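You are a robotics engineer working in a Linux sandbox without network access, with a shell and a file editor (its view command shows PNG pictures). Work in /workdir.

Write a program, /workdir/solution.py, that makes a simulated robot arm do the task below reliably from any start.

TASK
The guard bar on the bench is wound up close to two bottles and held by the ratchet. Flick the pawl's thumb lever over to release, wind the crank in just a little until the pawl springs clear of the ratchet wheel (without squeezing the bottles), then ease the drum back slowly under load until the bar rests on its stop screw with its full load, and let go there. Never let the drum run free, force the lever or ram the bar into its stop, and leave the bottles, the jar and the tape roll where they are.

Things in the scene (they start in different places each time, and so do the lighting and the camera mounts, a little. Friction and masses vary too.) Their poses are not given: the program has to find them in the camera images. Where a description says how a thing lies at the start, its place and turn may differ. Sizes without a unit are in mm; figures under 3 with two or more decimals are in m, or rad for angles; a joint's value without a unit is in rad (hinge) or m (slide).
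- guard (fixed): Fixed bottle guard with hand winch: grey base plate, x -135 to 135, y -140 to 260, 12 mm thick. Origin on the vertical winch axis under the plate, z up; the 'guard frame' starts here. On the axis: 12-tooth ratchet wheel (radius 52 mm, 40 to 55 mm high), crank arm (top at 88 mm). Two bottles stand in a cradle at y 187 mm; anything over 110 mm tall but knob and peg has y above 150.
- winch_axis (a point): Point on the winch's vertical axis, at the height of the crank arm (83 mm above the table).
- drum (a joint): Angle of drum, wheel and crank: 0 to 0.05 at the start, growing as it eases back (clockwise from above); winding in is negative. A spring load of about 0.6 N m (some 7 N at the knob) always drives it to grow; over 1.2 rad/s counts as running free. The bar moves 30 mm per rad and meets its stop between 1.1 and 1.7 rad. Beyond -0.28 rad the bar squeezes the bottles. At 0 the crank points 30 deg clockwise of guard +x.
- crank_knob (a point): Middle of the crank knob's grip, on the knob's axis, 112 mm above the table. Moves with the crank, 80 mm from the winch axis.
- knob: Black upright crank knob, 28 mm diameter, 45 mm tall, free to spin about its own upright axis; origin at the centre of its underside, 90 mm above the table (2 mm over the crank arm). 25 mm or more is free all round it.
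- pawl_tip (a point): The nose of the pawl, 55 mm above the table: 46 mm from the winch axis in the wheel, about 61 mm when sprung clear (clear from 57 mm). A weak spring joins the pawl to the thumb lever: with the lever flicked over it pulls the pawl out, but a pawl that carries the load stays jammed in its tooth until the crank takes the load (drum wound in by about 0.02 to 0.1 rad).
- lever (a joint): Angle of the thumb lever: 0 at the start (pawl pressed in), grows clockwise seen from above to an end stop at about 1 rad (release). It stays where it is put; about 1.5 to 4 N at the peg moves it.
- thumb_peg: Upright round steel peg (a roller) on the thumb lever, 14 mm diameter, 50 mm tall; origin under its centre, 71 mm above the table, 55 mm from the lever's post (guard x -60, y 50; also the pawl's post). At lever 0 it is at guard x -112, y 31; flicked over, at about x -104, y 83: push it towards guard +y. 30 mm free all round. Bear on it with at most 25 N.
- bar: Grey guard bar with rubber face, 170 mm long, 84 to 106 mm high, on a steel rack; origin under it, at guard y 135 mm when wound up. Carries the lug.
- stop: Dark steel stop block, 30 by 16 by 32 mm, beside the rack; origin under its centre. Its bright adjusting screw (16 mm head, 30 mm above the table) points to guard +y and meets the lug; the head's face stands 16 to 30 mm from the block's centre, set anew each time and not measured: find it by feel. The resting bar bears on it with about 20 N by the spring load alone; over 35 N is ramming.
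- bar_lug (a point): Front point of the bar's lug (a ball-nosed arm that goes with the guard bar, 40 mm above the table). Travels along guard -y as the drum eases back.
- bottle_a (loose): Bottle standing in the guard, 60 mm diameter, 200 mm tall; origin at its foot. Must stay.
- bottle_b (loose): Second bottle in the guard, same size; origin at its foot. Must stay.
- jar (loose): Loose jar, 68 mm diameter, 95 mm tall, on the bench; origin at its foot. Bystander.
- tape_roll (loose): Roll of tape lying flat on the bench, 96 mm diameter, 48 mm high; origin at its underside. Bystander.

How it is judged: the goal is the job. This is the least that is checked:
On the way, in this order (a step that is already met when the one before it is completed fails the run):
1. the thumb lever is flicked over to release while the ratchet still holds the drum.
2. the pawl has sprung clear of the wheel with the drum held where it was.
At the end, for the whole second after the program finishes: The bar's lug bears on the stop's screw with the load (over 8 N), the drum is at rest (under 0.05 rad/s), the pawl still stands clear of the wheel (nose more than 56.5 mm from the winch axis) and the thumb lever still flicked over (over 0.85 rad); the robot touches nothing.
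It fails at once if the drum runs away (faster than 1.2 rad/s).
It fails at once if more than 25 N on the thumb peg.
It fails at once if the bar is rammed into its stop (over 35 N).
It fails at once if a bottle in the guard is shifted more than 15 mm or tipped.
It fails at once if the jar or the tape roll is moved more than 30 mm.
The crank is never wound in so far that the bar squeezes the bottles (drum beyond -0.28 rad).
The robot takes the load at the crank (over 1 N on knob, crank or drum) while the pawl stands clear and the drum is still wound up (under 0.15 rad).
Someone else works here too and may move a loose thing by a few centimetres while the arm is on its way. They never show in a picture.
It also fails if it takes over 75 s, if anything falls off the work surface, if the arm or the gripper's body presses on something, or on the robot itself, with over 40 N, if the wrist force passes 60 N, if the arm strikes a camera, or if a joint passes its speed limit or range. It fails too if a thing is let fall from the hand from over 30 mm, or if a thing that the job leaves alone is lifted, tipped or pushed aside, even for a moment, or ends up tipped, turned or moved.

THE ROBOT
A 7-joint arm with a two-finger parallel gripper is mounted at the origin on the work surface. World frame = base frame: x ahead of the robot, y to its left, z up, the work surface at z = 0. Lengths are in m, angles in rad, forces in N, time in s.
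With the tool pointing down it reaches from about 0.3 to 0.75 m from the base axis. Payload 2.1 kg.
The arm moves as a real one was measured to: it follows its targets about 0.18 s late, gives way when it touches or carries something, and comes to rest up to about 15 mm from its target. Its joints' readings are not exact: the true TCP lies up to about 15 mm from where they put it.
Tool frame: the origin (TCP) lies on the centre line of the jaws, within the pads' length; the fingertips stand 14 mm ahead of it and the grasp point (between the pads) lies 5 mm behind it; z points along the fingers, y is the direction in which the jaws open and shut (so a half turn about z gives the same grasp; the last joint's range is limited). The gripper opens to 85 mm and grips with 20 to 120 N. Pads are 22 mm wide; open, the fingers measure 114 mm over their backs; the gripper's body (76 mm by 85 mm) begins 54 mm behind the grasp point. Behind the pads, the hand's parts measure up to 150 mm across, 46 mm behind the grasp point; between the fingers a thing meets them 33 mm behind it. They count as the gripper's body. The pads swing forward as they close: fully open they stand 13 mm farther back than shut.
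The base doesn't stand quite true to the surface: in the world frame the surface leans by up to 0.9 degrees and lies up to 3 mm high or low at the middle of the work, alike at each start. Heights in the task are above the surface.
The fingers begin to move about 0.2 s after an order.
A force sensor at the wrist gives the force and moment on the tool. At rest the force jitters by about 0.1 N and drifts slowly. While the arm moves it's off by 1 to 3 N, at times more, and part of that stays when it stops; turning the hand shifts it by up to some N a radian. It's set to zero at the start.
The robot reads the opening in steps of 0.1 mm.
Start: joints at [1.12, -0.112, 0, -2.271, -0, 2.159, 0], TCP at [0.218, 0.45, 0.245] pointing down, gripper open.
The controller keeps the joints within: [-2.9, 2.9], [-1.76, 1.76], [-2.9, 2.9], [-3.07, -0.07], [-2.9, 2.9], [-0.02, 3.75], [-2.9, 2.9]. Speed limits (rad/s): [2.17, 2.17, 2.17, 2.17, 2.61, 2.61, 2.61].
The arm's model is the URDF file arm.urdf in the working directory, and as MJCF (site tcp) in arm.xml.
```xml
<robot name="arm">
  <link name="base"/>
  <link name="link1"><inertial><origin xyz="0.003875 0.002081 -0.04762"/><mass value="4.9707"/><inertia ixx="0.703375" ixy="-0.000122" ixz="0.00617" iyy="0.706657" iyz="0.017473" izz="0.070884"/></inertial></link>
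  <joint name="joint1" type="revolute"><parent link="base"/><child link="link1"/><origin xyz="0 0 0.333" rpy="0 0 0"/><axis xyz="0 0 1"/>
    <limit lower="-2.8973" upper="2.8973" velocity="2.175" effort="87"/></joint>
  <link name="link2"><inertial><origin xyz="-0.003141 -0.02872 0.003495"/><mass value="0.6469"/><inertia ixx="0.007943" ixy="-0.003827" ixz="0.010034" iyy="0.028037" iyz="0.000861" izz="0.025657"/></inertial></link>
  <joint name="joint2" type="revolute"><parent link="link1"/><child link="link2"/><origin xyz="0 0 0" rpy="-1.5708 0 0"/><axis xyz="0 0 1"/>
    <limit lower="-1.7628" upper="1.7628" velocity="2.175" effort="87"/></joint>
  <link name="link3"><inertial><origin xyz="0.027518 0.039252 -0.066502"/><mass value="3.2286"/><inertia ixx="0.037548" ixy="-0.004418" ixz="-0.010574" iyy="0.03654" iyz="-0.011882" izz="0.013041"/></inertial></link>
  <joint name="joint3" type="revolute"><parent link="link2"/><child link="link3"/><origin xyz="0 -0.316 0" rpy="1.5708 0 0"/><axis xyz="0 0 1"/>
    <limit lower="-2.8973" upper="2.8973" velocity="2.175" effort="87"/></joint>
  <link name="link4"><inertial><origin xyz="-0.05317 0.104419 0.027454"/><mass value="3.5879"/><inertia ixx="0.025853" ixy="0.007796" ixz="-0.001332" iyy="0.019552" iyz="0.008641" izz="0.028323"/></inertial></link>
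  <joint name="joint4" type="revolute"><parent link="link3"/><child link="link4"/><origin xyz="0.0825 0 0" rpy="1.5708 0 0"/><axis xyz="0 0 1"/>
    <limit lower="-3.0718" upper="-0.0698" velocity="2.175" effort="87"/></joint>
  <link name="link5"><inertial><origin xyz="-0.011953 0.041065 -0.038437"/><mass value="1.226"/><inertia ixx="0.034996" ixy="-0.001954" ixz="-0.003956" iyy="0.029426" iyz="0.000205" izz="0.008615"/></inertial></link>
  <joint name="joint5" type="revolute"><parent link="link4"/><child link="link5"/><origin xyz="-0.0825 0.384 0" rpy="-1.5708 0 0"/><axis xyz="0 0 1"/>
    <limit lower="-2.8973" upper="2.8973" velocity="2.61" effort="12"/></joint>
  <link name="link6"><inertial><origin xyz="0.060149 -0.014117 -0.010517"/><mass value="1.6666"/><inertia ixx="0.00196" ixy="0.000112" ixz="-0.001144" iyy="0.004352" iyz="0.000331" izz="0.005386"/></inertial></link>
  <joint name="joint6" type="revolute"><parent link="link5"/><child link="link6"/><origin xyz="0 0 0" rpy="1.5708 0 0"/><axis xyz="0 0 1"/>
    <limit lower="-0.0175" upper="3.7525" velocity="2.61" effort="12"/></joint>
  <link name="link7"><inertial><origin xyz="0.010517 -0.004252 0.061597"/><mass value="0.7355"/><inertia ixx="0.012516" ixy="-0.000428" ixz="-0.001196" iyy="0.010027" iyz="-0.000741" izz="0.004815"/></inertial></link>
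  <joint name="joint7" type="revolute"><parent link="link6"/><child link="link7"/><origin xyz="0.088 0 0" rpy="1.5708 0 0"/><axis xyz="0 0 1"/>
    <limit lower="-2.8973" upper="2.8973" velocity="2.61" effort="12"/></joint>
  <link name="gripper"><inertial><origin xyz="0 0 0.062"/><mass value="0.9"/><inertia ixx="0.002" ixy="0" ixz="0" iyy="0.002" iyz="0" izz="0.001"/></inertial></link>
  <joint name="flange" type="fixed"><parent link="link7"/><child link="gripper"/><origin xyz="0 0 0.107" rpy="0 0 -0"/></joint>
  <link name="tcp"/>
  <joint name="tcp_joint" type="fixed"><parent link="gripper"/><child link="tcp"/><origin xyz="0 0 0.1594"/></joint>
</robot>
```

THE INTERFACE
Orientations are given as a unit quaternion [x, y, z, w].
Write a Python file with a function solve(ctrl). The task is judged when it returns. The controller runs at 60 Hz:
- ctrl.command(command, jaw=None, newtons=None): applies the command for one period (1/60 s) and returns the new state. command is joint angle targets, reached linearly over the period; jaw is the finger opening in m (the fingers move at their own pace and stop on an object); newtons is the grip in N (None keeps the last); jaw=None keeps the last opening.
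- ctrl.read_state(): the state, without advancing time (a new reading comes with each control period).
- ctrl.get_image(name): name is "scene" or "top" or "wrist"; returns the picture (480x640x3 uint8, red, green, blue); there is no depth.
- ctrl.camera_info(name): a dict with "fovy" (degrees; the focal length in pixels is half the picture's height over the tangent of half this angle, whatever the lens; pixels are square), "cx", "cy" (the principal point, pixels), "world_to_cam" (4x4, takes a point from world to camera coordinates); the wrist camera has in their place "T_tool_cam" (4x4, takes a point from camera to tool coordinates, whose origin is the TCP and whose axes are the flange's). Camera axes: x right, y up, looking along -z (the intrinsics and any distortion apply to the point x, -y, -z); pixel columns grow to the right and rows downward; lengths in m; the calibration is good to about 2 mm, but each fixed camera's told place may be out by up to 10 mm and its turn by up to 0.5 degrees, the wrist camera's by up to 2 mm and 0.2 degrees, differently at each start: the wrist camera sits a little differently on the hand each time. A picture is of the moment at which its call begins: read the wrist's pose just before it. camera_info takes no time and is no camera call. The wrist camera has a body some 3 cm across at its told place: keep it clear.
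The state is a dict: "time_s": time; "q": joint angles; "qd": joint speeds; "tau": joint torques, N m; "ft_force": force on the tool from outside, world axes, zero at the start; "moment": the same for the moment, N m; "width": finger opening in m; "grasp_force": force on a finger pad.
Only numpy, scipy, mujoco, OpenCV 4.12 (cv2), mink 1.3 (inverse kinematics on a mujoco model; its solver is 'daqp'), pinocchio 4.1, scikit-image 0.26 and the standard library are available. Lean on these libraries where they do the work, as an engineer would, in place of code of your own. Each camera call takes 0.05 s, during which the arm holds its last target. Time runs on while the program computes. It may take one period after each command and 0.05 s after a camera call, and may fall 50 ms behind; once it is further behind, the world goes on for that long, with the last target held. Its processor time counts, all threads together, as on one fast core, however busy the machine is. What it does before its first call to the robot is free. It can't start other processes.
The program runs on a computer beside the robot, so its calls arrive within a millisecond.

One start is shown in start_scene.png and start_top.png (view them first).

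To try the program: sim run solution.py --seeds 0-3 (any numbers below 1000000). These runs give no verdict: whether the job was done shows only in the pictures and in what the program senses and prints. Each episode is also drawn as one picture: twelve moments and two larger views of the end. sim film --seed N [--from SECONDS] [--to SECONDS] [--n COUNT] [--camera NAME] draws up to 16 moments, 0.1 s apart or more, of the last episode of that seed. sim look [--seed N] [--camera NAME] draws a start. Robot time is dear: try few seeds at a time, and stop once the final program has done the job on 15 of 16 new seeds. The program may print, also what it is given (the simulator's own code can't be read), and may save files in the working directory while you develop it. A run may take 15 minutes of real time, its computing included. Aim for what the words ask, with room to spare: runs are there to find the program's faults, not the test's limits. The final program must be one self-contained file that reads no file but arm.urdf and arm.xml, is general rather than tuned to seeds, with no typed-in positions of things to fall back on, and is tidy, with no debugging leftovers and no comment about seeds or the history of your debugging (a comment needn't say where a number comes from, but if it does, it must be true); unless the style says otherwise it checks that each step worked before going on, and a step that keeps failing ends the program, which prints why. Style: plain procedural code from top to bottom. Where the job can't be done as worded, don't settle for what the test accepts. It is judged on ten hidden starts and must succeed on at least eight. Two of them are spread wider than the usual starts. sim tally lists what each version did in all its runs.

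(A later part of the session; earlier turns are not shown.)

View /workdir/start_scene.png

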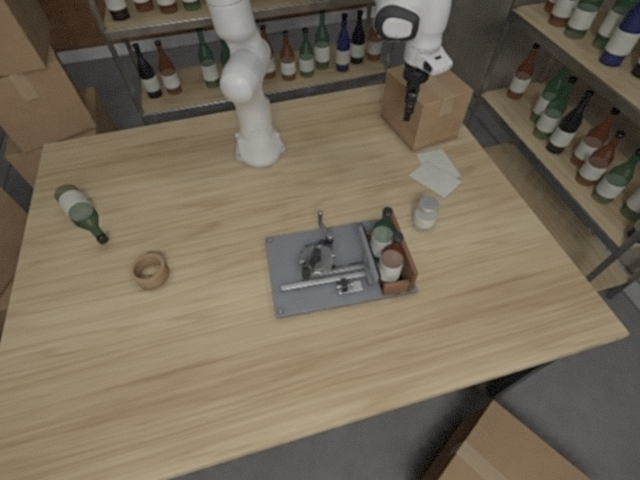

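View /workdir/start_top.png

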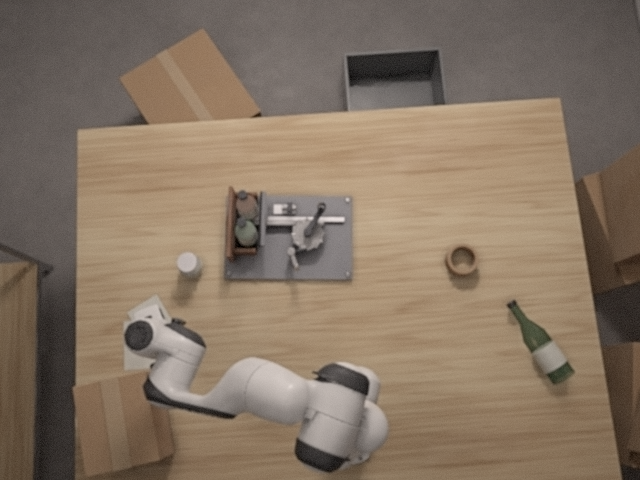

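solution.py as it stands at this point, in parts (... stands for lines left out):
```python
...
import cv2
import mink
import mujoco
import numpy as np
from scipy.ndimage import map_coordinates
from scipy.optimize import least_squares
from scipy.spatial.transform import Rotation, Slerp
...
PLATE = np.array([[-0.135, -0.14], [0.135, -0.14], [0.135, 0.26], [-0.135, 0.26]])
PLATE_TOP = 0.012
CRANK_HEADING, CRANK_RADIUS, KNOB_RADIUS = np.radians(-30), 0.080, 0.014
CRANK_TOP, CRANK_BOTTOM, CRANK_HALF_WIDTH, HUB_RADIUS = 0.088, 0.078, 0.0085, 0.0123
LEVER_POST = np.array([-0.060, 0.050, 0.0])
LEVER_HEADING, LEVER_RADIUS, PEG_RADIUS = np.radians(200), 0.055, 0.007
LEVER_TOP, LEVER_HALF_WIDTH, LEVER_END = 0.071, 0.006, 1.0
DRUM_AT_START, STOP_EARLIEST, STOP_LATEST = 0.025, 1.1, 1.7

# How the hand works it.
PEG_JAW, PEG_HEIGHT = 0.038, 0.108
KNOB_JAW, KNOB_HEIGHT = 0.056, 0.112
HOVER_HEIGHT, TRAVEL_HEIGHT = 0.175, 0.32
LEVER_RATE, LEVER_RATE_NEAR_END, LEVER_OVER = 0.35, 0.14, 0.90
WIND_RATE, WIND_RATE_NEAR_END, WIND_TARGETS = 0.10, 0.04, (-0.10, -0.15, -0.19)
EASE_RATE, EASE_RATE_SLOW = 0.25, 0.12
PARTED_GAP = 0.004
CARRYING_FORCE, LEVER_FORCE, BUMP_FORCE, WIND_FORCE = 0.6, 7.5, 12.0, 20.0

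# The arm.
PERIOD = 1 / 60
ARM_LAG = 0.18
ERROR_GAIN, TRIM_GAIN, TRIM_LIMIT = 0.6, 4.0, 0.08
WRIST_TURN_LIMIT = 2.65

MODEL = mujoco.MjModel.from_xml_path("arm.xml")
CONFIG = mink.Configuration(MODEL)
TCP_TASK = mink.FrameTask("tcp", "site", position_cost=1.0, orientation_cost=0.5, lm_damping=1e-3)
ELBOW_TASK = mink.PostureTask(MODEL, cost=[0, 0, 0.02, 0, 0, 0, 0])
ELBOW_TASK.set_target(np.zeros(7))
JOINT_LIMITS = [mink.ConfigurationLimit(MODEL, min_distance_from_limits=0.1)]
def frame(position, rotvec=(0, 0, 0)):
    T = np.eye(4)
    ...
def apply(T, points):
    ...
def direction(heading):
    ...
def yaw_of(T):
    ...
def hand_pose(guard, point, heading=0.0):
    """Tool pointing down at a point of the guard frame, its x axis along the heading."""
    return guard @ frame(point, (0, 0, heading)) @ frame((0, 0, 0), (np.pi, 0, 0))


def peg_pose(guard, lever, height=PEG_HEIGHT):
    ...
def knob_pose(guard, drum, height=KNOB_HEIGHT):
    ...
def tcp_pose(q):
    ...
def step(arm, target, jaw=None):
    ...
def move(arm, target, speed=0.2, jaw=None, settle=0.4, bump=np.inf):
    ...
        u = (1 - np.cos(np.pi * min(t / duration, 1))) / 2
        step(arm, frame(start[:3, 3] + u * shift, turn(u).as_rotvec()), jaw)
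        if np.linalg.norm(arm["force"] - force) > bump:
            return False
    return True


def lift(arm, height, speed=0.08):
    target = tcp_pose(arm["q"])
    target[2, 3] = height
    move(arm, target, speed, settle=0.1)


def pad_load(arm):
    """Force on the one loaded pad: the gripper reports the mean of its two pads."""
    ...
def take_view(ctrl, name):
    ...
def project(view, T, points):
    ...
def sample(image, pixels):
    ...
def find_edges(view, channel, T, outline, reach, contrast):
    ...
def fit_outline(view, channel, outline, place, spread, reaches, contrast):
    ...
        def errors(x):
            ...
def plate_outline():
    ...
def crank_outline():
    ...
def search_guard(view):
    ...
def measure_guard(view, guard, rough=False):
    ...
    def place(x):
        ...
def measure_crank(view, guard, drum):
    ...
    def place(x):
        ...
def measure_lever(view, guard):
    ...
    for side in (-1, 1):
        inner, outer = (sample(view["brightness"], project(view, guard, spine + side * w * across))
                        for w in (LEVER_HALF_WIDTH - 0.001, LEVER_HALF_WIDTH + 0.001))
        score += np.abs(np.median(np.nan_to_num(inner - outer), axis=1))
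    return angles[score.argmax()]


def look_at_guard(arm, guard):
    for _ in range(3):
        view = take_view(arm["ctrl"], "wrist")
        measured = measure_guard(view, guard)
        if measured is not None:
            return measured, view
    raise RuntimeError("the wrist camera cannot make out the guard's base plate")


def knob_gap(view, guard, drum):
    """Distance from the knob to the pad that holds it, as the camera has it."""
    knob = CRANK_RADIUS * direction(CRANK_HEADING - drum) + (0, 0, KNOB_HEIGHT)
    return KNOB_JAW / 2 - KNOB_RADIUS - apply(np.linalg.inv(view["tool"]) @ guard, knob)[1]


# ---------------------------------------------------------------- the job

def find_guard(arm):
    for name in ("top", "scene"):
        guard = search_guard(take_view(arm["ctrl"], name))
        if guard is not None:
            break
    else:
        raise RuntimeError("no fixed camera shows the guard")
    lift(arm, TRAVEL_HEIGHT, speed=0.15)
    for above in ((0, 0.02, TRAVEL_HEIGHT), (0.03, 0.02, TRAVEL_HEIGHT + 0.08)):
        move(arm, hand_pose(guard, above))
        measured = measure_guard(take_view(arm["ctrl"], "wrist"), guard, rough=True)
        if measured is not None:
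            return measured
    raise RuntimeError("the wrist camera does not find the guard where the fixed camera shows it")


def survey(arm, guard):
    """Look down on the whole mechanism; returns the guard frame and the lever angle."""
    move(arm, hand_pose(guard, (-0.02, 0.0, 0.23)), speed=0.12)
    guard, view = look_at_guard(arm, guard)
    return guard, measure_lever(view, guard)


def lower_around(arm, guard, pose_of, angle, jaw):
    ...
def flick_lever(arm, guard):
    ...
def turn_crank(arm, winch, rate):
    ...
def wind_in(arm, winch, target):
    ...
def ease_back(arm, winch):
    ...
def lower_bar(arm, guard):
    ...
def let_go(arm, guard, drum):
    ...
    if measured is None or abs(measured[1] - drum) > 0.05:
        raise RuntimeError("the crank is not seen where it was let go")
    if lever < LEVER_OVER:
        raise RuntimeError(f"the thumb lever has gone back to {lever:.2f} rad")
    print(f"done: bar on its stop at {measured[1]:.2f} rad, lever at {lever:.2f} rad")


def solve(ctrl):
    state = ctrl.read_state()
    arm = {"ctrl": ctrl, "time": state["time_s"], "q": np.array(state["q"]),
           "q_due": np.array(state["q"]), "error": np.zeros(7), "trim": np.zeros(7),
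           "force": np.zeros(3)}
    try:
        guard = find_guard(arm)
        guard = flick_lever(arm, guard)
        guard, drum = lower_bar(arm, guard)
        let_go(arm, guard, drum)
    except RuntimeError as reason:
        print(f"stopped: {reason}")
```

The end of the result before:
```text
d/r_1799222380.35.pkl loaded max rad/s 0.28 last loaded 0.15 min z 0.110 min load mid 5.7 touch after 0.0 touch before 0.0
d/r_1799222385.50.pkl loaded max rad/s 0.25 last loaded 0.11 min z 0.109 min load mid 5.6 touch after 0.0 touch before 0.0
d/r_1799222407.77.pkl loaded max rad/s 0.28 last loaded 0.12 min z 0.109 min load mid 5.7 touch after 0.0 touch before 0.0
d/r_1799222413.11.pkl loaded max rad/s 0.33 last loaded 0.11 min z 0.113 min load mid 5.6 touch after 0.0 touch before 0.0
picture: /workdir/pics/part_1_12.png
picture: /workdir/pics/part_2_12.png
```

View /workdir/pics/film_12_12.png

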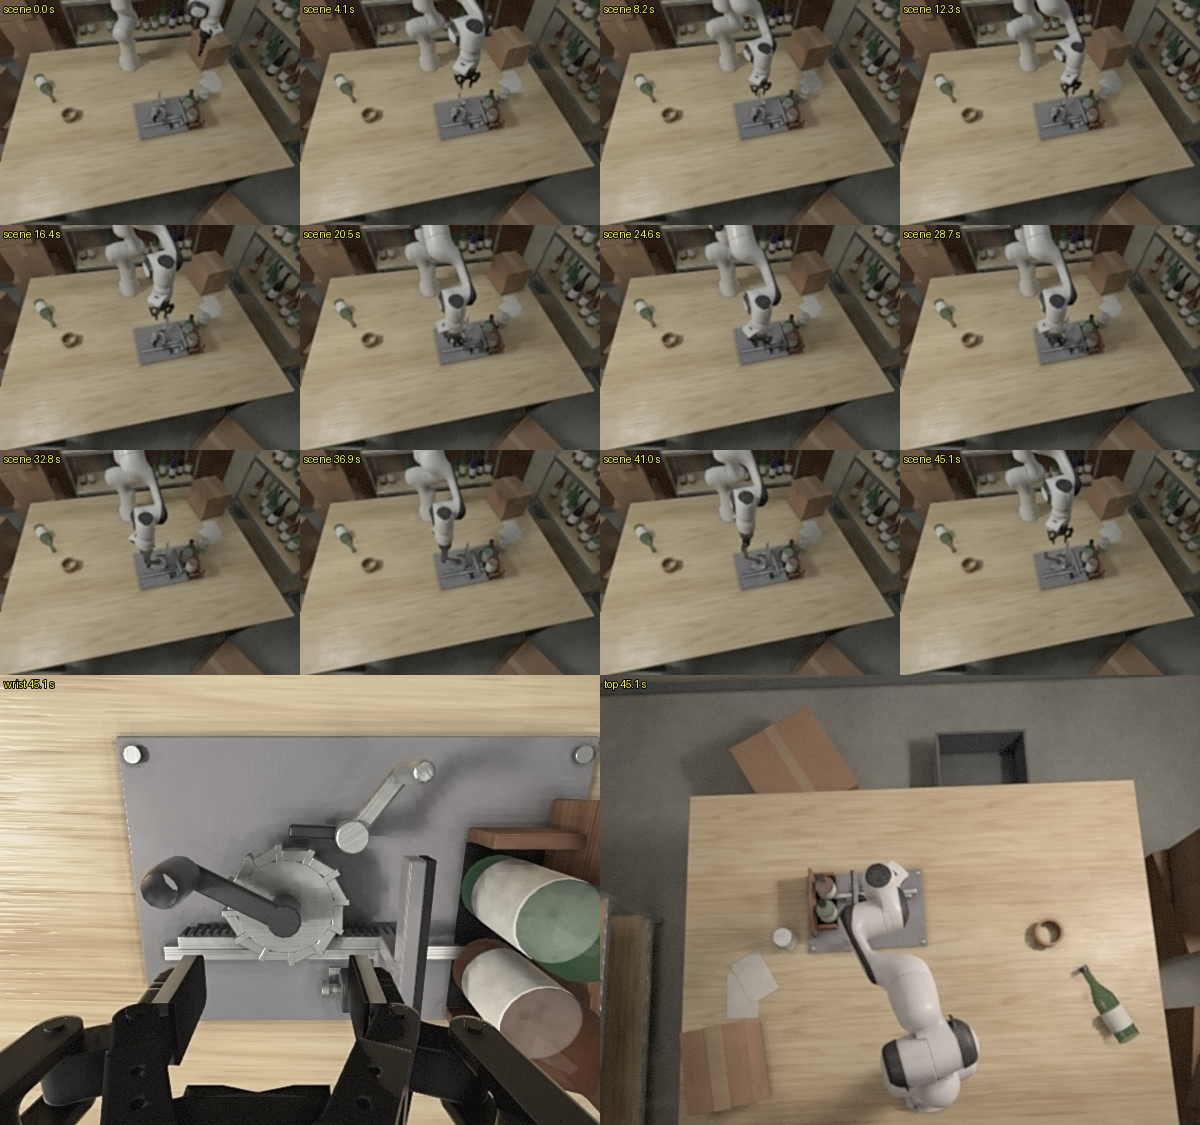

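```bash
cd /workdir; sed -i 's/(-0.02, 0.0, 0.23)), speed=0.12/(0.01, 0.0, 0.27)), speed=0.12/' solution.py
cat solution.py rec.py | sed 's/(-0.10, -0.15, -0.19)/(0.017, -0.15, -0.19)/; s/WRIST_TURN_LIMIT = 2.65/WRIST_TURN_LIMIT = 1.75/' > dev2.py; sim run dev2.py --seeds 2
cat > t8.py <<'E'
from solution import *
import types,itertools
for x,y,yaw in itertools.product((0.44,0.56,0.67),(-0.2,0.2),(-0.9,0.9)):
    S={'q':np.array([1.12,-0.112,0,-2.271,0,2.159,0]),'time_s':0,'ft_force':np.zeros(3)};Q=[]
    def cmd(q,jaw=None):
        S['q']=arm['q'].copy();S['time_s']+=PERIOD;Q.append(S['q']);return S
    arm={"ctrl":types.SimpleNamespace(command=cmd),"time":0,"q":S['q'],"q_due":S['q'].copy(),"error":np.zeros(7),"trim":np.zeros(7),"force":np.zeros(3)}
    g=frame((x,y,0),(0,0,yaw));e=0;lift(arm,.32,.15)
    for T in [hand_pose(g,(0,.02,.32)),peg_pose(g,-.2,.175),peg_pose(g,0),peg_pose(g,1.1),hand_pose(g,(.01,0,.27)),knob_pose(g,.2,.175)]+[knob_pose(g,a) for a in (-.2,.3,.8,1.3,1.85)]+[hand_pose(g,(.01,0,.27))]:
        move(arm,T,settle=.05);e=max(e,np.abs(tcp_pose(arm['q'])-T).max())
    Q=np.array(Q);print(x,y,yaw,'err %.4f'%e,'q7',Q[:,6].min().round(2),Q[:,6].max().round(2),'q4',Q[:,3].min().round(2),Q[:,3].max().round(2),'spd',(abs(np.diff(Q,axis=0)).max()*60).round(2),'skew',np.degrees((yaw_of(knob_pose(g,1.7))-(yaw+CRANK_HEADING-1.7)+1)%(2*np.pi)-1).round())
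E
python t8.py
```

```text
seed 2: ran (49.73 s, 0.46 s of it while the program computed)
  peaks (forces smoothed over 0.04 s; joint_speed as a share of its limit): {'wrist_N': 9.08, 'joint_speed': 0.44}
  printed:
    #L 13.49 angle 1.12 pad 7.6 [-4.5 -5.8  0.2]
    lever at 0.97 rad
    wound in to 0.01 rad, holding 4.2 N
    drum at rest at 0.02 rad
    wound in to -0.16 rad, holding 9.0 N
    drum at rest at 1.46 rad
    done: bar on its stop at 1.47 rad, lever at 0.98 rad
    min drum -0.164 maxrate 0.25 misses 0 radial -3.8..2.7 gap -0.2..1.4 load max 9.0
    peg max 8.5 q7 max 1.75
    d/r_1799222564.39.pkl
seed 2 drawn, picture: /workdir/pics/film_13_2.png
1 run
0.44 -0.2 -0.9 err 0.0000 q7 0.0 2.62 q4 -2.68 -2.14 spd 1.47 skew -0.0
0.44 -0.2 0.9 err 0.0000 q7 -1.56 0.93 q4 -2.81 -2.14 spd 1.4 skew -0.0
0.44 0.2 -0.9 err 0.0000 q7 0.0 2.62 q4 -2.69 -2.13 spd 1.37 skew 56.0
0.44 0.2 0.9 err 0.0000 q7 -0.52 1.73 q4 -2.87 -2.12 spd 1.22 skew -0.0
0.56 -0.2 -0.9 err 0.0000 q7 0.0 2.63 q4 -2.41 -1.76 spd 1.3 skew 4.0
0.56 -0.2 0.9 err 0.0000 q7 -1.42 1.03 q4 -2.49 -1.69 spd 1.36 skew -0.0
0.56 0.2 -0.9 err 0.0000 q7 0.0 2.63 q4 -2.32 -1.72 spd 1.34 skew 50.0
0.56 0.2 0.9 err 0.0000 q7 -0.62 1.68 q4 -2.53 -1.65 spd 1.24 skew -0.0
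0.67 -0.2 -0.9 err 0.0000 q7 0.0 2.63 q4 -2.32 -1.19 spd 1.31 skew 8.0
0.67 -0.2 0.9 err 0.0000 q7 -1.33 1.09 q4 -2.34 -1.0 spd 1.34 skew -0.0
0.67 0.2 -0.9 err 0.0000 q7 0.0 2.63 q4 -2.27 -1.14 spd 1.32 skew 46.0
0.67 0.2 0.9 err 0.0000 q7 -0.67 1.65 q4 -2.27 -0.93 spd 1.25 skew -0.0
```

```bash
cd /workdir; sed -i '/print(f"#L/d; /TR.append/d' solution.py; python - <<'E'
s=open('solution.py').read()
s=s.replace("# How the hand works it.","# How the hand works it (m, rad, rad/s, N).")
s=s.replace('''    return guard @ frame(point, (0, 0, heading))''','''    return guard @ frame(point, (0, 0, heading))''')
s=s.replace('''def lift(arm, height, speed=0.08):
''','''def lift(arm, height, speed=0.08):
    """Straight up to a height in the world frame."""
''')
s=s.replace('''def look_at_guard(arm, guard):
''','''def look_at_guard(arm, guard):
    """The guard frame as the wrist camera has it from here, and the view it came from."""
''')
s=s.replace('''def find_guard(arm):
''','''def find_guard(arm):
    """Spot the guard with a fixed camera, then measure it from above with the wrist camera."""
''')
s=s.replace('''def solve(ctrl):
    state = ctrl.read_state()
''','''def solve(ctrl):
    # "q" is the planned posture, "q_due" where the lagging arm should be by now.
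    state = ctrl.read_state()
''')
open('solution.py','w').write(s)
E
awk 'length>100' solution.py; sed -n 14,45p solution.py; sed -n '/the job$/,$p' solution.py; sim run solution.py --seeds 100-107
```

```text

# The guard, in its own frame (m, rad). Headings count anticlockwise from +x.
PLATE = np.array([[-0.135, -0.14], [0.135, -0.14], [0.135, 0.26], [-0.135, 0.26]])
PLATE_TOP = 0.012
CRANK_HEADING, CRANK_RADIUS, KNOB_RADIUS = np.radians(-30), 0.080, 0.014
CRANK_TOP, CRANK_BOTTOM, CRANK_HALF_WIDTH, HUB_RADIUS = 0.088, 0.078, 0.0085, 0.0123
LEVER_POST = np.array([-0.060, 0.050, 0.0])
LEVER_HEADING, LEVER_RADIUS, PEG_RADIUS = np.radians(200), 0.055, 0.007
LEVER_TOP, LEVER_HALF_WIDTH, LEVER_END = 0.071, 0.006, 1.0
DRUM_AT_START, STOP_EARLIEST, STOP_LATEST = 0.025, 1.1, 1.7

# How the hand works it (m, rad, rad/s, N).
PEG_JAW, PEG_HEIGHT = 0.038, 0.108
KNOB_JAW, KNOB_HEIGHT = 0.056, 0.112
HOVER_HEIGHT, TRAVEL_HEIGHT = 0.175, 0.32
LEVER_RATE, LEVER_RATE_NEAR_END, LEVER_OVER = 0.35, 0.14, 0.90
WIND_RATE, WIND_RATE_NEAR_END, WIND_TARGETS = 0.10, 0.04, (-0.10, -0.15, -0.19)
EASE_RATE, EASE_RATE_SLOW = 0.25, 0.12
PARTED_GAP = 0.004
CARRYING_FORCE, LEVER_FORCE, BUMP_FORCE, WIND_FORCE = 0.6, 7.5, 12.0, 20.0

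# The arm.
PERIOD = 1 / 60
ARM_LAG = 0.18
ERROR_GAIN, TRIM_GAIN, TRIM_LIMIT = 0.6, 4.0, 0.08
WRIST_TURN_LIMIT = 2.65

MODEL = mujoco.MjModel.from_xml_path("arm.xml")
CONFIG = mink.Configuration(MODEL)
TCP_TASK = mink.FrameTask("tcp", "site", position_cost=1.0, orientation_cost=0.5, lm_damping=1e-3)
ELBOW_TASK = mink.PostureTask(MODEL, cost=[0, 0, 0.02, 0, 0, 0, 0])
ELBOW_TASK.set_target(np.zeros(7))
# ---------------------------------------------------------------- the job

def find_guard(arm):
    """Spot the guard with a fixed camera, then measure it from above with the wrist camera."""
    for name in ("top", "scene"):
        guard = search_guard(take_view(arm["ctrl"], name))
        if guard is not None:
            break
    else:
        raise RuntimeError("no fixed camera shows the guard")
    lift(arm, TRAVEL_HEIGHT, speed=0.15)
    for above in ((0, 0.02, TRAVEL_HEIGHT), (0.03, 0.02, TRAVEL_HEIGHT + 0.08)):
        move(arm, hand_pose(guard, above))
        measured = measure_guard(take_view(arm["ctrl"], "wrist"), guard, rough=True)
        if measured is not None:
            return measured
    raise RuntimeError("the wrist camera does not find the guard where the fixed camera shows it")


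def survey(arm, guard):
    """Look down on the whole mechanism; returns the guard frame and the lever angle."""
    move(arm, hand_pose(guard, (0.01, 0.0, 0.27)), speed=0.12)
    guard, view = look_at_guard(arm, guard)
    return guard, measure_lever(view, guard)


def lower_around(arm, guard, pose_of, angle, jaw):
    """Bring the jaws down on both sides of the peg or the knob; returns the guard frame."""
    for _ in range(3):
        move(arm, pose_of(guard, angle, HOVER_HEIGHT), speed=0.12, jaw=jaw)
        guard, _ = look_at_guard(arm, guard)
        move(arm, pose_of(guard, angle, HOVER_HEIGHT - 0.015), speed=0.05, settle=0.2)
        if move(arm, pose_of(guard, angle), speed=0.04, bump=BUMP_FORCE):
            return guard
        lift(arm, guard[2, 3] + HOVER_HEIGHT)
    raise RuntimeError("the fingers keep meeting something on the way down")


def flick_lever(arm, guard):
    """Push the peg along its arc until the lever's end stop is felt, and see that it stays."""
    lever = 0.0
    for _ in range(3):
        angle = lever - (PEG_JAW / 2 - PEG_RADIUS) / LEVER_RADIUS
        guard = lower_around(arm, guard, peg_pose, angle, PEG_JAW)
        unloaded = arm["force"].copy()
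        while (angle < LEVER_END + 0.25 and pad_load(arm) < LEVER_FORCE
               and np.linalg.norm(arm["force"] - unloaded) < BUMP_FORCE):
            angle += PERIOD * (LEVER_RATE if angle < LEVER_END - 0.15 else LEVER_RATE_NEAR_END)
            step(arm, peg_pose(guard, angle))
        move(arm, peg_pose(guard, min(angle, LEVER_END) - 0.2), speed=0.03, settle=0.2)
        lift(arm, guard[2, 3] + HOVER_HEIGHT)
        guard, lever = survey(arm, guard)
        print(f"lever at {lever:.2f} rad")
        if lever > LEVER_OVER:
            return guard
    raise RuntimeError("the thumb lever will not go over")


def turn_crank(arm, winch, rate):
    """Carry the pad along the knob's circle for a moment, then see where the crank is.

    `winch` holds the guard frame, the angle the pad is sent to, the drum angle and the gap.
    """
    for _ in range(12):
        winch["pad"] += rate * PERIOD
        step(arm, knob_pose(winch["guard"], winch["pad"]))
        if pad_load(arm) > CARRYING_FORCE:
            winch["drum"] += rate * PERIOD
    view = take_view(arm["ctrl"], "wrist")
    measured = measure_crank(view, winch["guard"], winch["drum"])
    winch["misses"] = winch["misses"] + 1 if measured is None else 0
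    if winch["misses"] > 8:
        raise RuntimeError("the wrist camera has lost sight of the crank")
    seen, winch["drum"] = measured or (winch["guard"], winch["drum"])
    winch["gap"] = knob_gap(view, seen, winch["drum"])
    winch["guard"][:3, 3] += 0.3 * (seen - winch["guard"])[:3, 3]


def wind_in(arm, winch, target):
    """Take the load off the pawl by winding the drum in to the target angle."""
    while winch["drum"] > target:
        if winch["pad"] < target - 0.13 or pad_load(arm) > WIND_FORCE:
            raise RuntimeError("the crank does not wind in")
        turn_crank(arm, winch, -WIND_RATE if winch["pad"] > target else -WIND_RATE_NEAR_END)
    for _ in range(2):
        turn_crank(arm, winch, 0.0)
    print(f"wound in to {winch['drum']:.2f} rad, holding {pad_load(arm):.1f} N")


def ease_back(arm, winch):
    """Give way to the load until the pad is relieved of it and the knob stays behind."""
    touching = winch["gap"]
    while pad_load(arm) > CARRYING_FORCE or winch["gap"] < touching + PARTED_GAP:
        if winch["pad"] > STOP_LATEST + 0.35 or winch["pad"] > winch["drum"] + 0.3:
            raise RuntimeError("the load has not come off the crank")
        cruising = 0.1 < winch["drum"] < STOP_EARLIEST - 0.1
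        turn_crank(arm, winch, EASE_RATE if cruising else EASE_RATE_SLOW)
    print(f"drum at rest at {winch['drum']:.2f} rad")


def lower_bar(arm, guard):
    """Free the pawl and ease the bar onto its stop; returns the guard frame and the drum angle.

    The pawl is clear if the drum follows the pad back past the tooth that held it. If the
    drum comes to rest short of the stop's range instead, it is wound in a little farther.
    """
    pad = DRUM_AT_START + (KNOB_JAW / 2 - KNOB_RADIUS) / CRANK_RADIUS
    guard = lower_around(arm, guard, knob_pose, pad, KNOB_JAW)
    winch = {"guard": guard, "pad": pad, "drum": DRUM_AT_START, "misses": 0}
    for target in WIND_TARGETS:
        wind_in(arm, winch, target)
        ease_back(arm, winch)
        if winch["drum"] > STOP_EARLIEST - 0.1:
            return winch["guard"], winch["drum"]
    raise RuntimeError("the pawl does not spring clear")


def let_go(arm, guard, drum):
    """Lift the hand off the knob and see that the crank and the lever have stayed put."""
    move(arm, knob_pose(guard, drum + 0.14), speed=0.02, settle=0.2)
    lift(arm, guard[2, 3] + HOVER_HEIGHT)
    measured = measure_crank(take_view(arm["ctrl"], "wrist"), guard, drum)
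    guard, lever = survey(arm, guard)
    if measured is None or abs(measured[1] - drum) > 0.05:
        raise RuntimeError("the crank is not seen where it was let go")
    if lever < LEVER_OVER:
        raise RuntimeError(f"the thumb lever has gone back to {lever:.2f} rad")
    print(f"done: bar on its stop at {measured[1]:.2f} rad, lever at {lever:.2f} rad")


def solve(ctrl):
    # "q" is the planned posture, "q_due" where the lagging arm should be by now.
    state = ctrl.read_state()
    arm = {"ctrl": ctrl, "time": state["time_s"], "q": np.array(state["q"]),
           "q_due": np.array(state["q"]), "error": np.zeros(7), "trim": np.zeros(7),
           "force": np.zeros(3)}
    try:
        guard = find_guard(arm)
        guard = flick_lever(arm, guard)
        guard, drum = lower_bar(arm, guard)
        let_go(arm, guard, drum)
    except RuntimeError as reason:
        print(f"stopped: {reason}")
seed 100: ran (42.64 s, 0.23 s of it while the program computed)
  peaks (forces smoothed over 0.04 s; joint_speed as a share of its limit): {'wrist_N': 10.48, 'joint_speed': 0.44}
  printed:
    lever at 1.03 rad
    wound in to -0.12 rad, holding 8.4 N
    drum at rest at 1.28 rad
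    done: bar on its stop at 1.29 rad, lever at 0.96 rad
seed 101: ran (43.54 s, 0.23 s of it while the program computed)
  peaks (forces smoothed over 0.04 s; joint_speed as a share of its limit): {'wrist_N': 9.3, 'joint_speed': 0.44}
  printed:
    lever at 0.99 rad
    wound in to -0.12 rad, holding 8.4 N
    drum at rest at 1.34 rad
    done: bar on its stop at 1.34 rad, lever at 0.98 rad
seed 102: ran (44.71 s, 0.23 s of it while the program computed)
  peaks (forces smoothed over 0.04 s; joint_speed as a share of its limit): {'wrist_N': 8.5, 'joint_speed': 0.44}
  printed:
    lever at 0.96 rad
    wound in to -0.11 rad, holding 8.4 N
    drum at rest at 1.37 rad
    done: bar on its stop at 1.37 rad, lever at 0.96 rad
seed 103: ran (42.63 s, 0.23 s of it while the program computed)
  peaks (forces smoothed over 0.04 s; joint_speed as a share of its limit): {'wrist_N': 8.96, 'joint_speed': 0.43}
  printed:
    lever at 1.04 rad
    wound in to -0.13 rad, holding 8.4 N
    drum at rest at 1.21 rad
    done: bar on its stop at 1.22 rad, lever at 1.03 rad
seed 104: ran (42.38 s, 0.19 s of it while the program computed)
  peaks (forces smoothed over 0.04 s; joint_speed as a share of its limit): {'wrist_N': 9.01, 'joint_speed': 0.44}
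  printed:
    lever at 1.01 rad
    wound in to -0.11 rad, holding 8.4 N
    drum at rest at 1.27 rad
    done: bar on its stop at 1.27 rad, lever at 1.02 rad
seed 105: ran (42.35 s, 0.2 s of it while the program computed)
  peaks (forces smoothed over 0.04 s; joint_speed as a share of its limit): {'wrist_N': 9.03, 'joint_speed': 0.44}
  printed:
    lever at 1.02 rad
    wound in to -0.12 rad, holding 8.4 N
    drum at rest at 1.36 rad
    done: bar on its stop at 1.37 rad, lever at 1.01 rad
seed 106: ran (44.87 s, 0.25 s of it while the program computed)
  peaks (forces smoothed over 0.04 s; joint_speed as a share of its limit): {'wrist_N': 8.6, 'joint_speed': 0.44}
  printed:
    lever at 1.03 rad
    wound in to -0.13 rad, holding 8.4 N
    drum at rest at 1.40 rad
    done: bar on its stop at 1.40 rad, lever at 1.02 rad
seed 107: ran (45.93 s, 0.22 s of it while the program computed)
  peaks (forces smoothed over 0.04 s; joint_speed as a share of its limit): {'wrist_N': 8.73, 'joint_speed': 0.44}
  printed:
    lever at 1.04 rad
    wound in to -0.13 rad, holding 8.4 N
    drum at rest at 1.59 rad
    done: bar on its stop at 1.60 rad, lever at 0.97 rad
seed 100 drawn, picture: /workdir/pics/film_21_100.png
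seed 101 drawn, picture: /workdir/pics/film_21_101.png
seed 102 drawn, picture: /workdir/pics/film_21_102.png
seed 103 drawn, picture: /workdir/pics/film_21_103.png
seed 104 drawn, picture: /workdir/pics/film_21_104.png
seed 105 drawn, picture: /workdir/pics/film_21_105.png
seed 106 drawn, picture: /workdir/pics/film_21_106.png
seed 107 drawn, picture: /workdir/pics/film_21_107.png
8 run
```

```bash
cd /workdir; sim run solution.py --seeds 108-115; python - <<'E'
import cv2,glob,numpy as np
F=[sorted(glob.glob(f'pics/film_*_{s}.png'))[-1] for s in range(100,116)]
I=[cv2.imread(f)[675:] for f in F]
W=[cv2.resize(i[:,:600],(480,360),interpolation=cv2.INTER_AREA) for i in I];T=[i[90:350,680:1130] for i in I]
cv2.imwrite('m0.png',np.vstack([np.hstack(W[k:k+4]) for k in range(0,16,4)]))
cv2.imwrite('m1.png',np.vstack([np.hstack(T[k:k+4]) for k in range(0,16,4)]))
E
```

View /workdir/m0.png

View /workdir/m1.png

```text
seed 108: ran (42.66 s, 0.23 s of it while the program computed)
  peaks (forces smoothed over 0.04 s; joint_speed as a share of its limit): {'wrist_N': 10.47, 'joint_speed': 0.44}
  printed:
    lever at 0.95 rad
    wound in to -0.12 rad, holding 8.4 N
    drum at rest at 1.31 rad
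    done: bar on its stop at 1.32 rad, lever at 1.01 rad
seed 109: ran (42.82 s, 0.22 s of it while the program computed)
  peaks (forces smoothed over 0.04 s; joint_speed as a share of its limit): {'wrist_N': 10.19, 'joint_speed': 0.44}
  printed:
    lever at 0.97 rad
    wound in to -0.11 rad, holding 8.4 N
    drum at rest at 1.43 rad
    done: bar on its stop at 1.44 rad, lever at 0.97 rad
seed 110: ran (43.87 s, 0.22 s of it while the program computed)
  peaks (forces smoothed over 0.04 s; joint_speed as a share of its limit): {'wrist_N': 8.54, 'joint_speed': 0.44}
  printed:
    lever at 1.04 rad
    wound in to -0.12 rad, holding 8.4 N
    drum at rest at 1.31 rad
    done: bar on its stop at 1.32 rad, lever at 1.04 rad
seed 111: ran (42.87 s, 0.22 s of it while the program computed)
  peaks (forces smoothed over 0.04 s; joint_speed as a share of its limit): {'wrist_N': 8.59, 'joint_speed': 0.44}
  printed:
    lever at 0.98 rad
    wound in to -0.13 rad, holding 8.4 N
    drum at rest at 1.30 rad
    done: bar on its stop at 1.31 rad, lever at 0.98 rad
seed 112: ran (40.44 s, 0.23 s of it while the program computed)
  peaks (forces smoothed over 0.04 s; joint_speed as a share of its limit): {'wrist_N': 9.63, 'joint_speed': 0.44}
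  printed:
    lever at 1.02 rad
    wound in to -0.12 rad, holding 8.4 N
    drum at rest at 1.18 rad
    done: bar on its stop at 1.19 rad, lever at 1.02 rad
seed 113: ran (46.42 s, 0.2 s of it while the program computed)
  peaks (forces smoothed over 0.04 s; joint_speed as a share of its limit): {'wrist_N': 8.65, 'joint_speed': 0.45}
  printed:
    lever at 1.03 rad
    wound in to -0.13 rad, holding 8.4 N
    drum at rest at 1.55 rad
    done: bar on its stop at 1.55 rad, lever at 1.03 rad
seed 114: ran (43.02 s, 0.22 s of it while the program computed)
  peaks (forces smoothed over 0.04 s; joint_speed as a share of its limit): {'wrist_N': 9.97, 'joint_speed': 0.44}
  printed:
    lever at 1.03 rad
    wound in to -0.11 rad, holding 8.4 N
    drum at rest at 1.20 rad
    done: bar on its stop at 1.20 rad, lever at 1.03 rad
seed 115: ran (41.78 s, 0.22 s of it while the program computed)
  peaks (forces smoothed over 0.04 s; joint_speed as a share of its limit): {'wrist_N': 10.01, 'joint_speed': 0.44}
  printed:
    lever at 1.03 rad
    wound in to -0.12 rad, holding 8.4 N
    drum at rest at 1.23 rad
    done: bar on its stop at 1.23 rad, lever at 0.95 rad
seed 108 drawn, picture: /workdir/pics/film_29_108.png
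seed 109 drawn, picture: /workdir/pics/film_29_109.png
seed 110 drawn, picture: /workdir/pics/film_29_110.png
seed 111 drawn, picture: /workdir/pics/film_29_111.png
seed 112 drawn, picture: /workdir/pics/film_29_112.png
seed 113 drawn, picture: /workdir/pics/film_29_113.png
seed 114 drawn, picture: /workdir/pics/film_29_114.png
seed 115 drawn, picture: /workdir/pics/film_29_115.png
8 run
```

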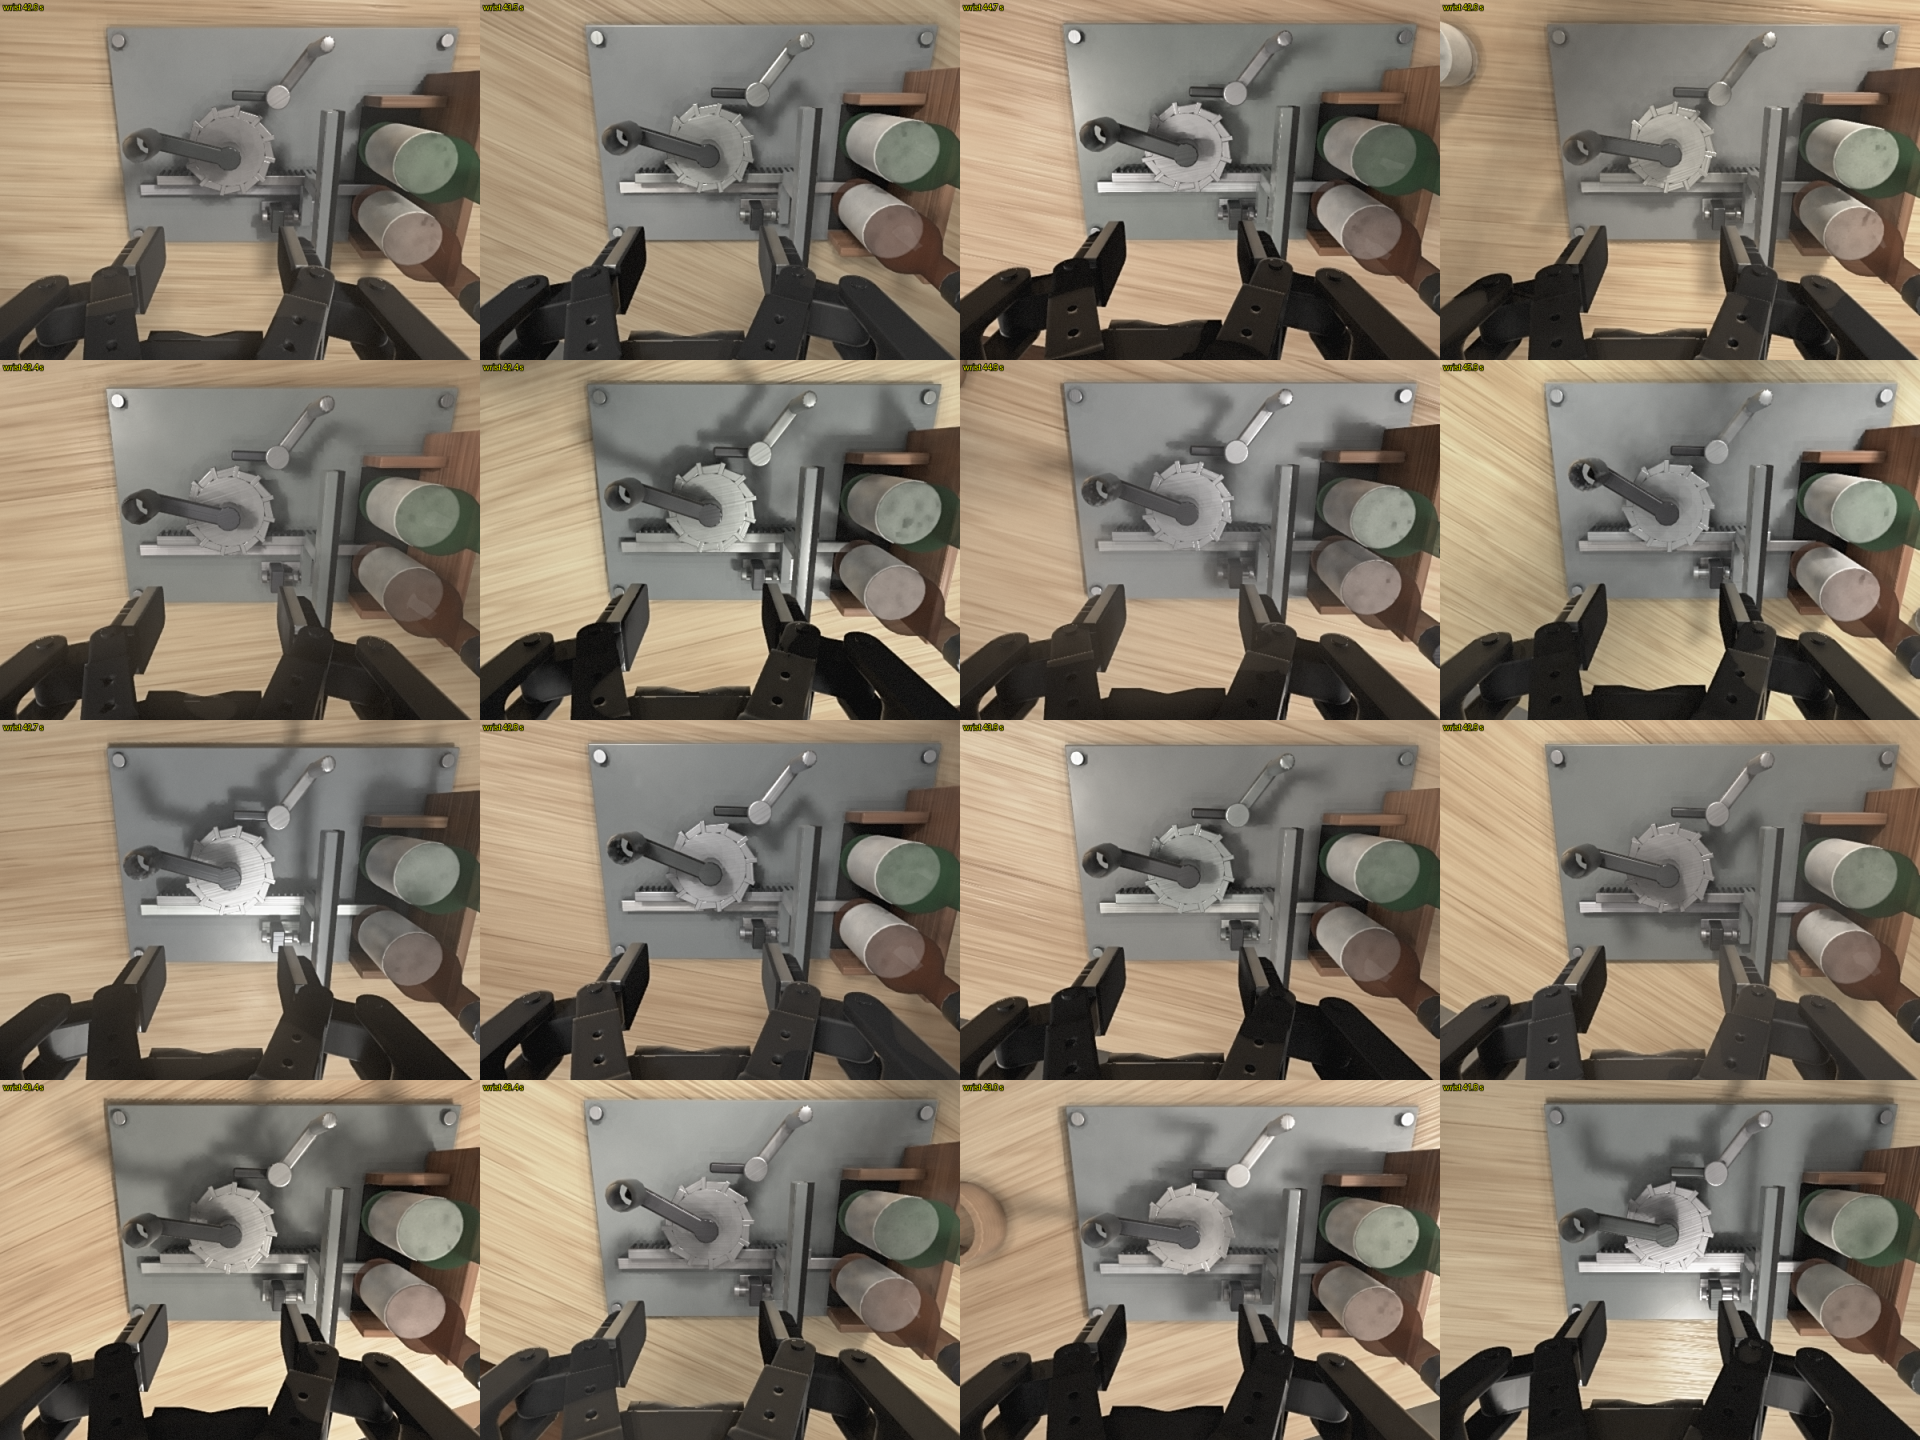

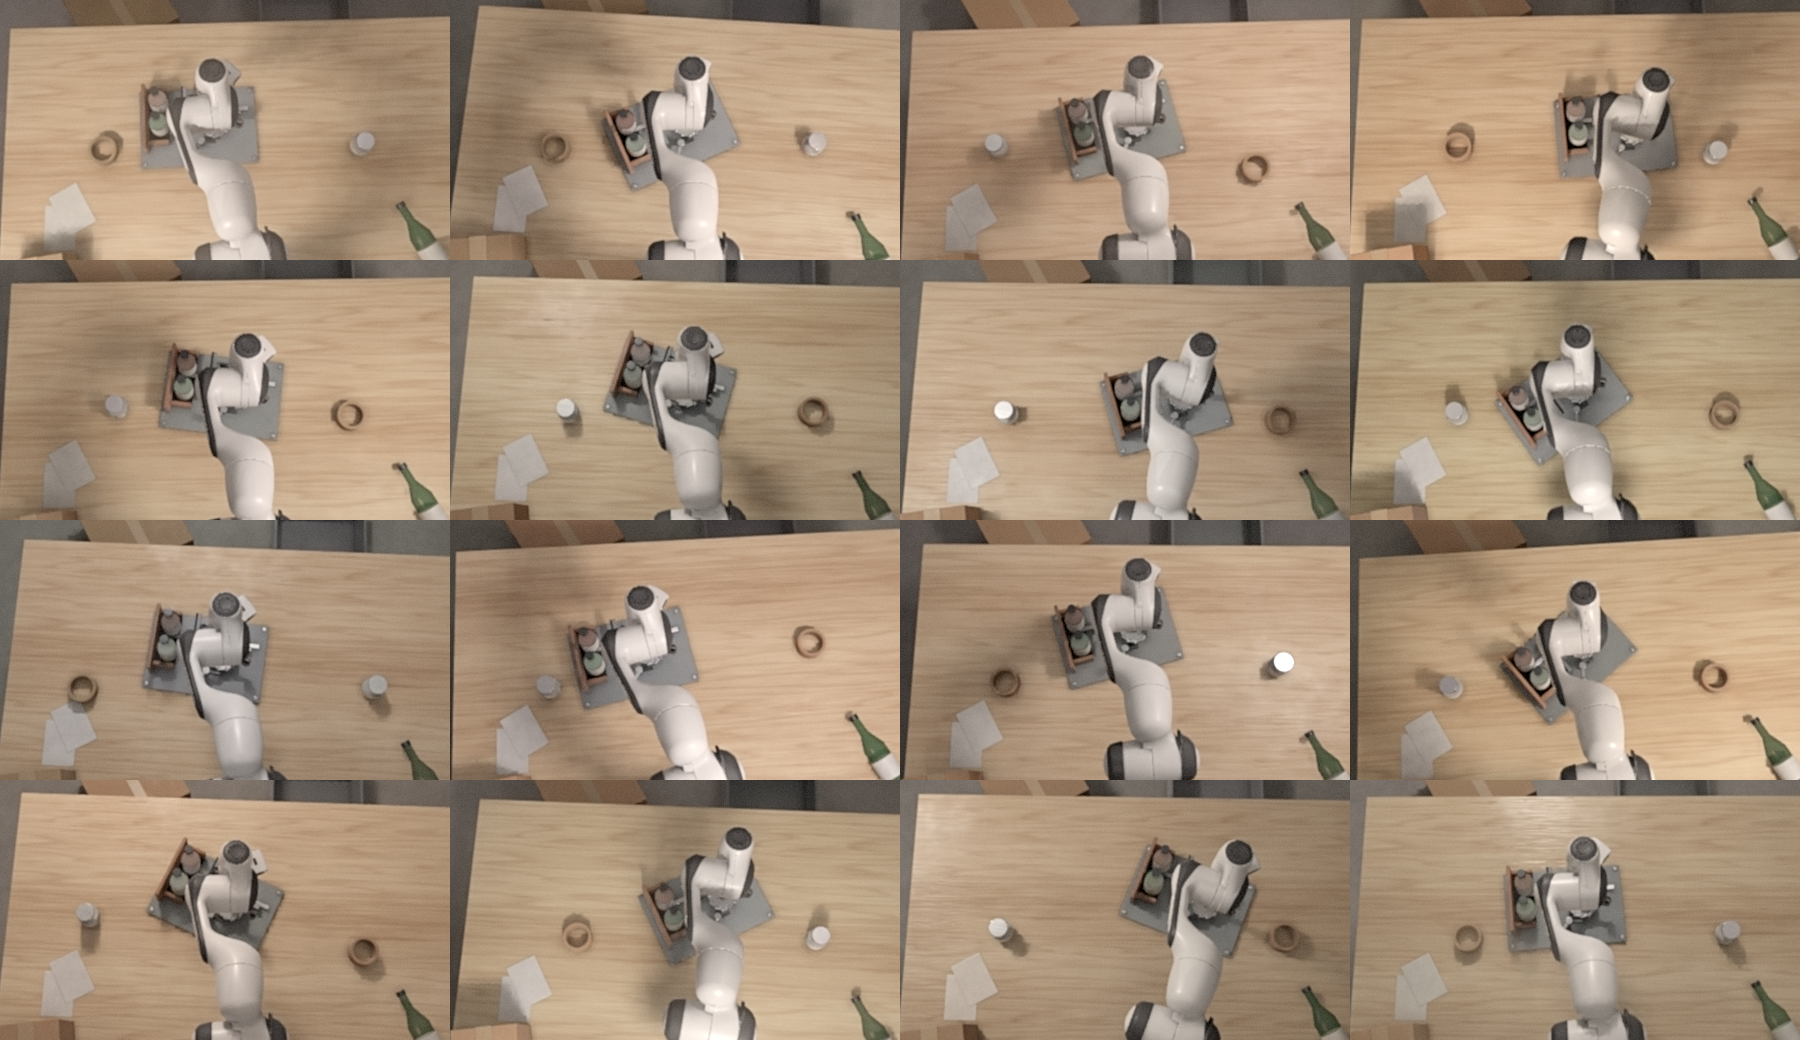

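```bash
cd /workdir; python - <<'E'
import cv2,glob,numpy as np
I=[cv2.imread(sorted(glob.glob(f'pics/film_*_{s}.png'))[-1])[675:,:600][225:305,310:420] for s in (101,103,105,109,110,112,114,115)]
I=[cv2.resize(cv2.convertScaleAbs(i,alpha=1.5),None,fx=4,fy=4,interpolation=cv2.INTER_CUBIC) for i in I]
cv2.imwrite('m.png',np.vstack([np.hstack(I[:4]),np.hstack(I[4:])]))
E
sim tally | tail -40; mkdir -p scratch; mv base.py vis.py t?.py probe*.py dev*.py rec.py old d m?.png scratch/; grep -n "TR\b\|#L\|seed" solution.py; ls
```

View /workdir/m.png

```text
version 1, probe0.py: 2 runs, on seeds 1-2; peak wrist force 0 N, highest fall 0 mm, largest shift of a thing to be left alone 0 mm
version 2, probe1.py: 2 runs, on seeds 1-2; peak wrist force 1 N, highest fall 0 mm, largest shift of a thing to be left alone 0 mm
version 3, dev.py: 1 runs, on seeds 1; peak wrist force 11 N, highest fall 0 mm, largest shift of a thing to be left alone 0 mm
version 4, dev.py: 3 runs, on seeds 2,5,7; peak wrist force 11 N, highest fall 0 mm, largest shift of a thing to be left alone 0 mm
version 5, dev.py: 4 runs, on seeds 2,7,11-12; peak wrist force 9 N, highest fall 0 mm, largest shift of a thing to be left alone 0 mm
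version 6, dev2.py: 1 runs, on seeds 2; peak wrist force 9 N, highest fall 0 mm, largest shift of a thing to be left alone 1 mm
version 7, solution.py as it stands: 16 runs, on seeds 100-115; peak wrist force 10 N, highest fall 0 mm, largest shift of a thing to be left alone 0 mm
arm.urdf
arm.xml
m.png
pics
scratch
solution.py
start_scene.png
start_top.png
```

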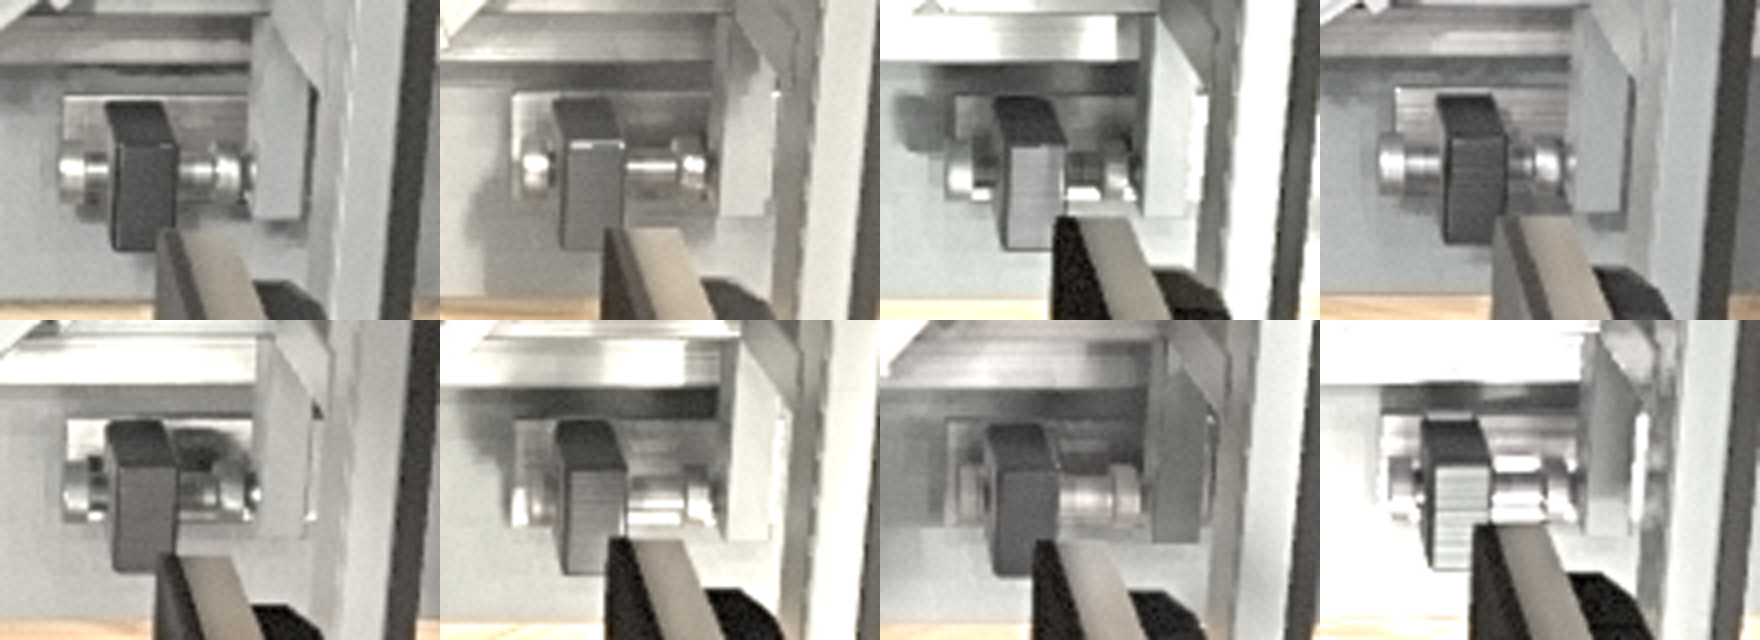

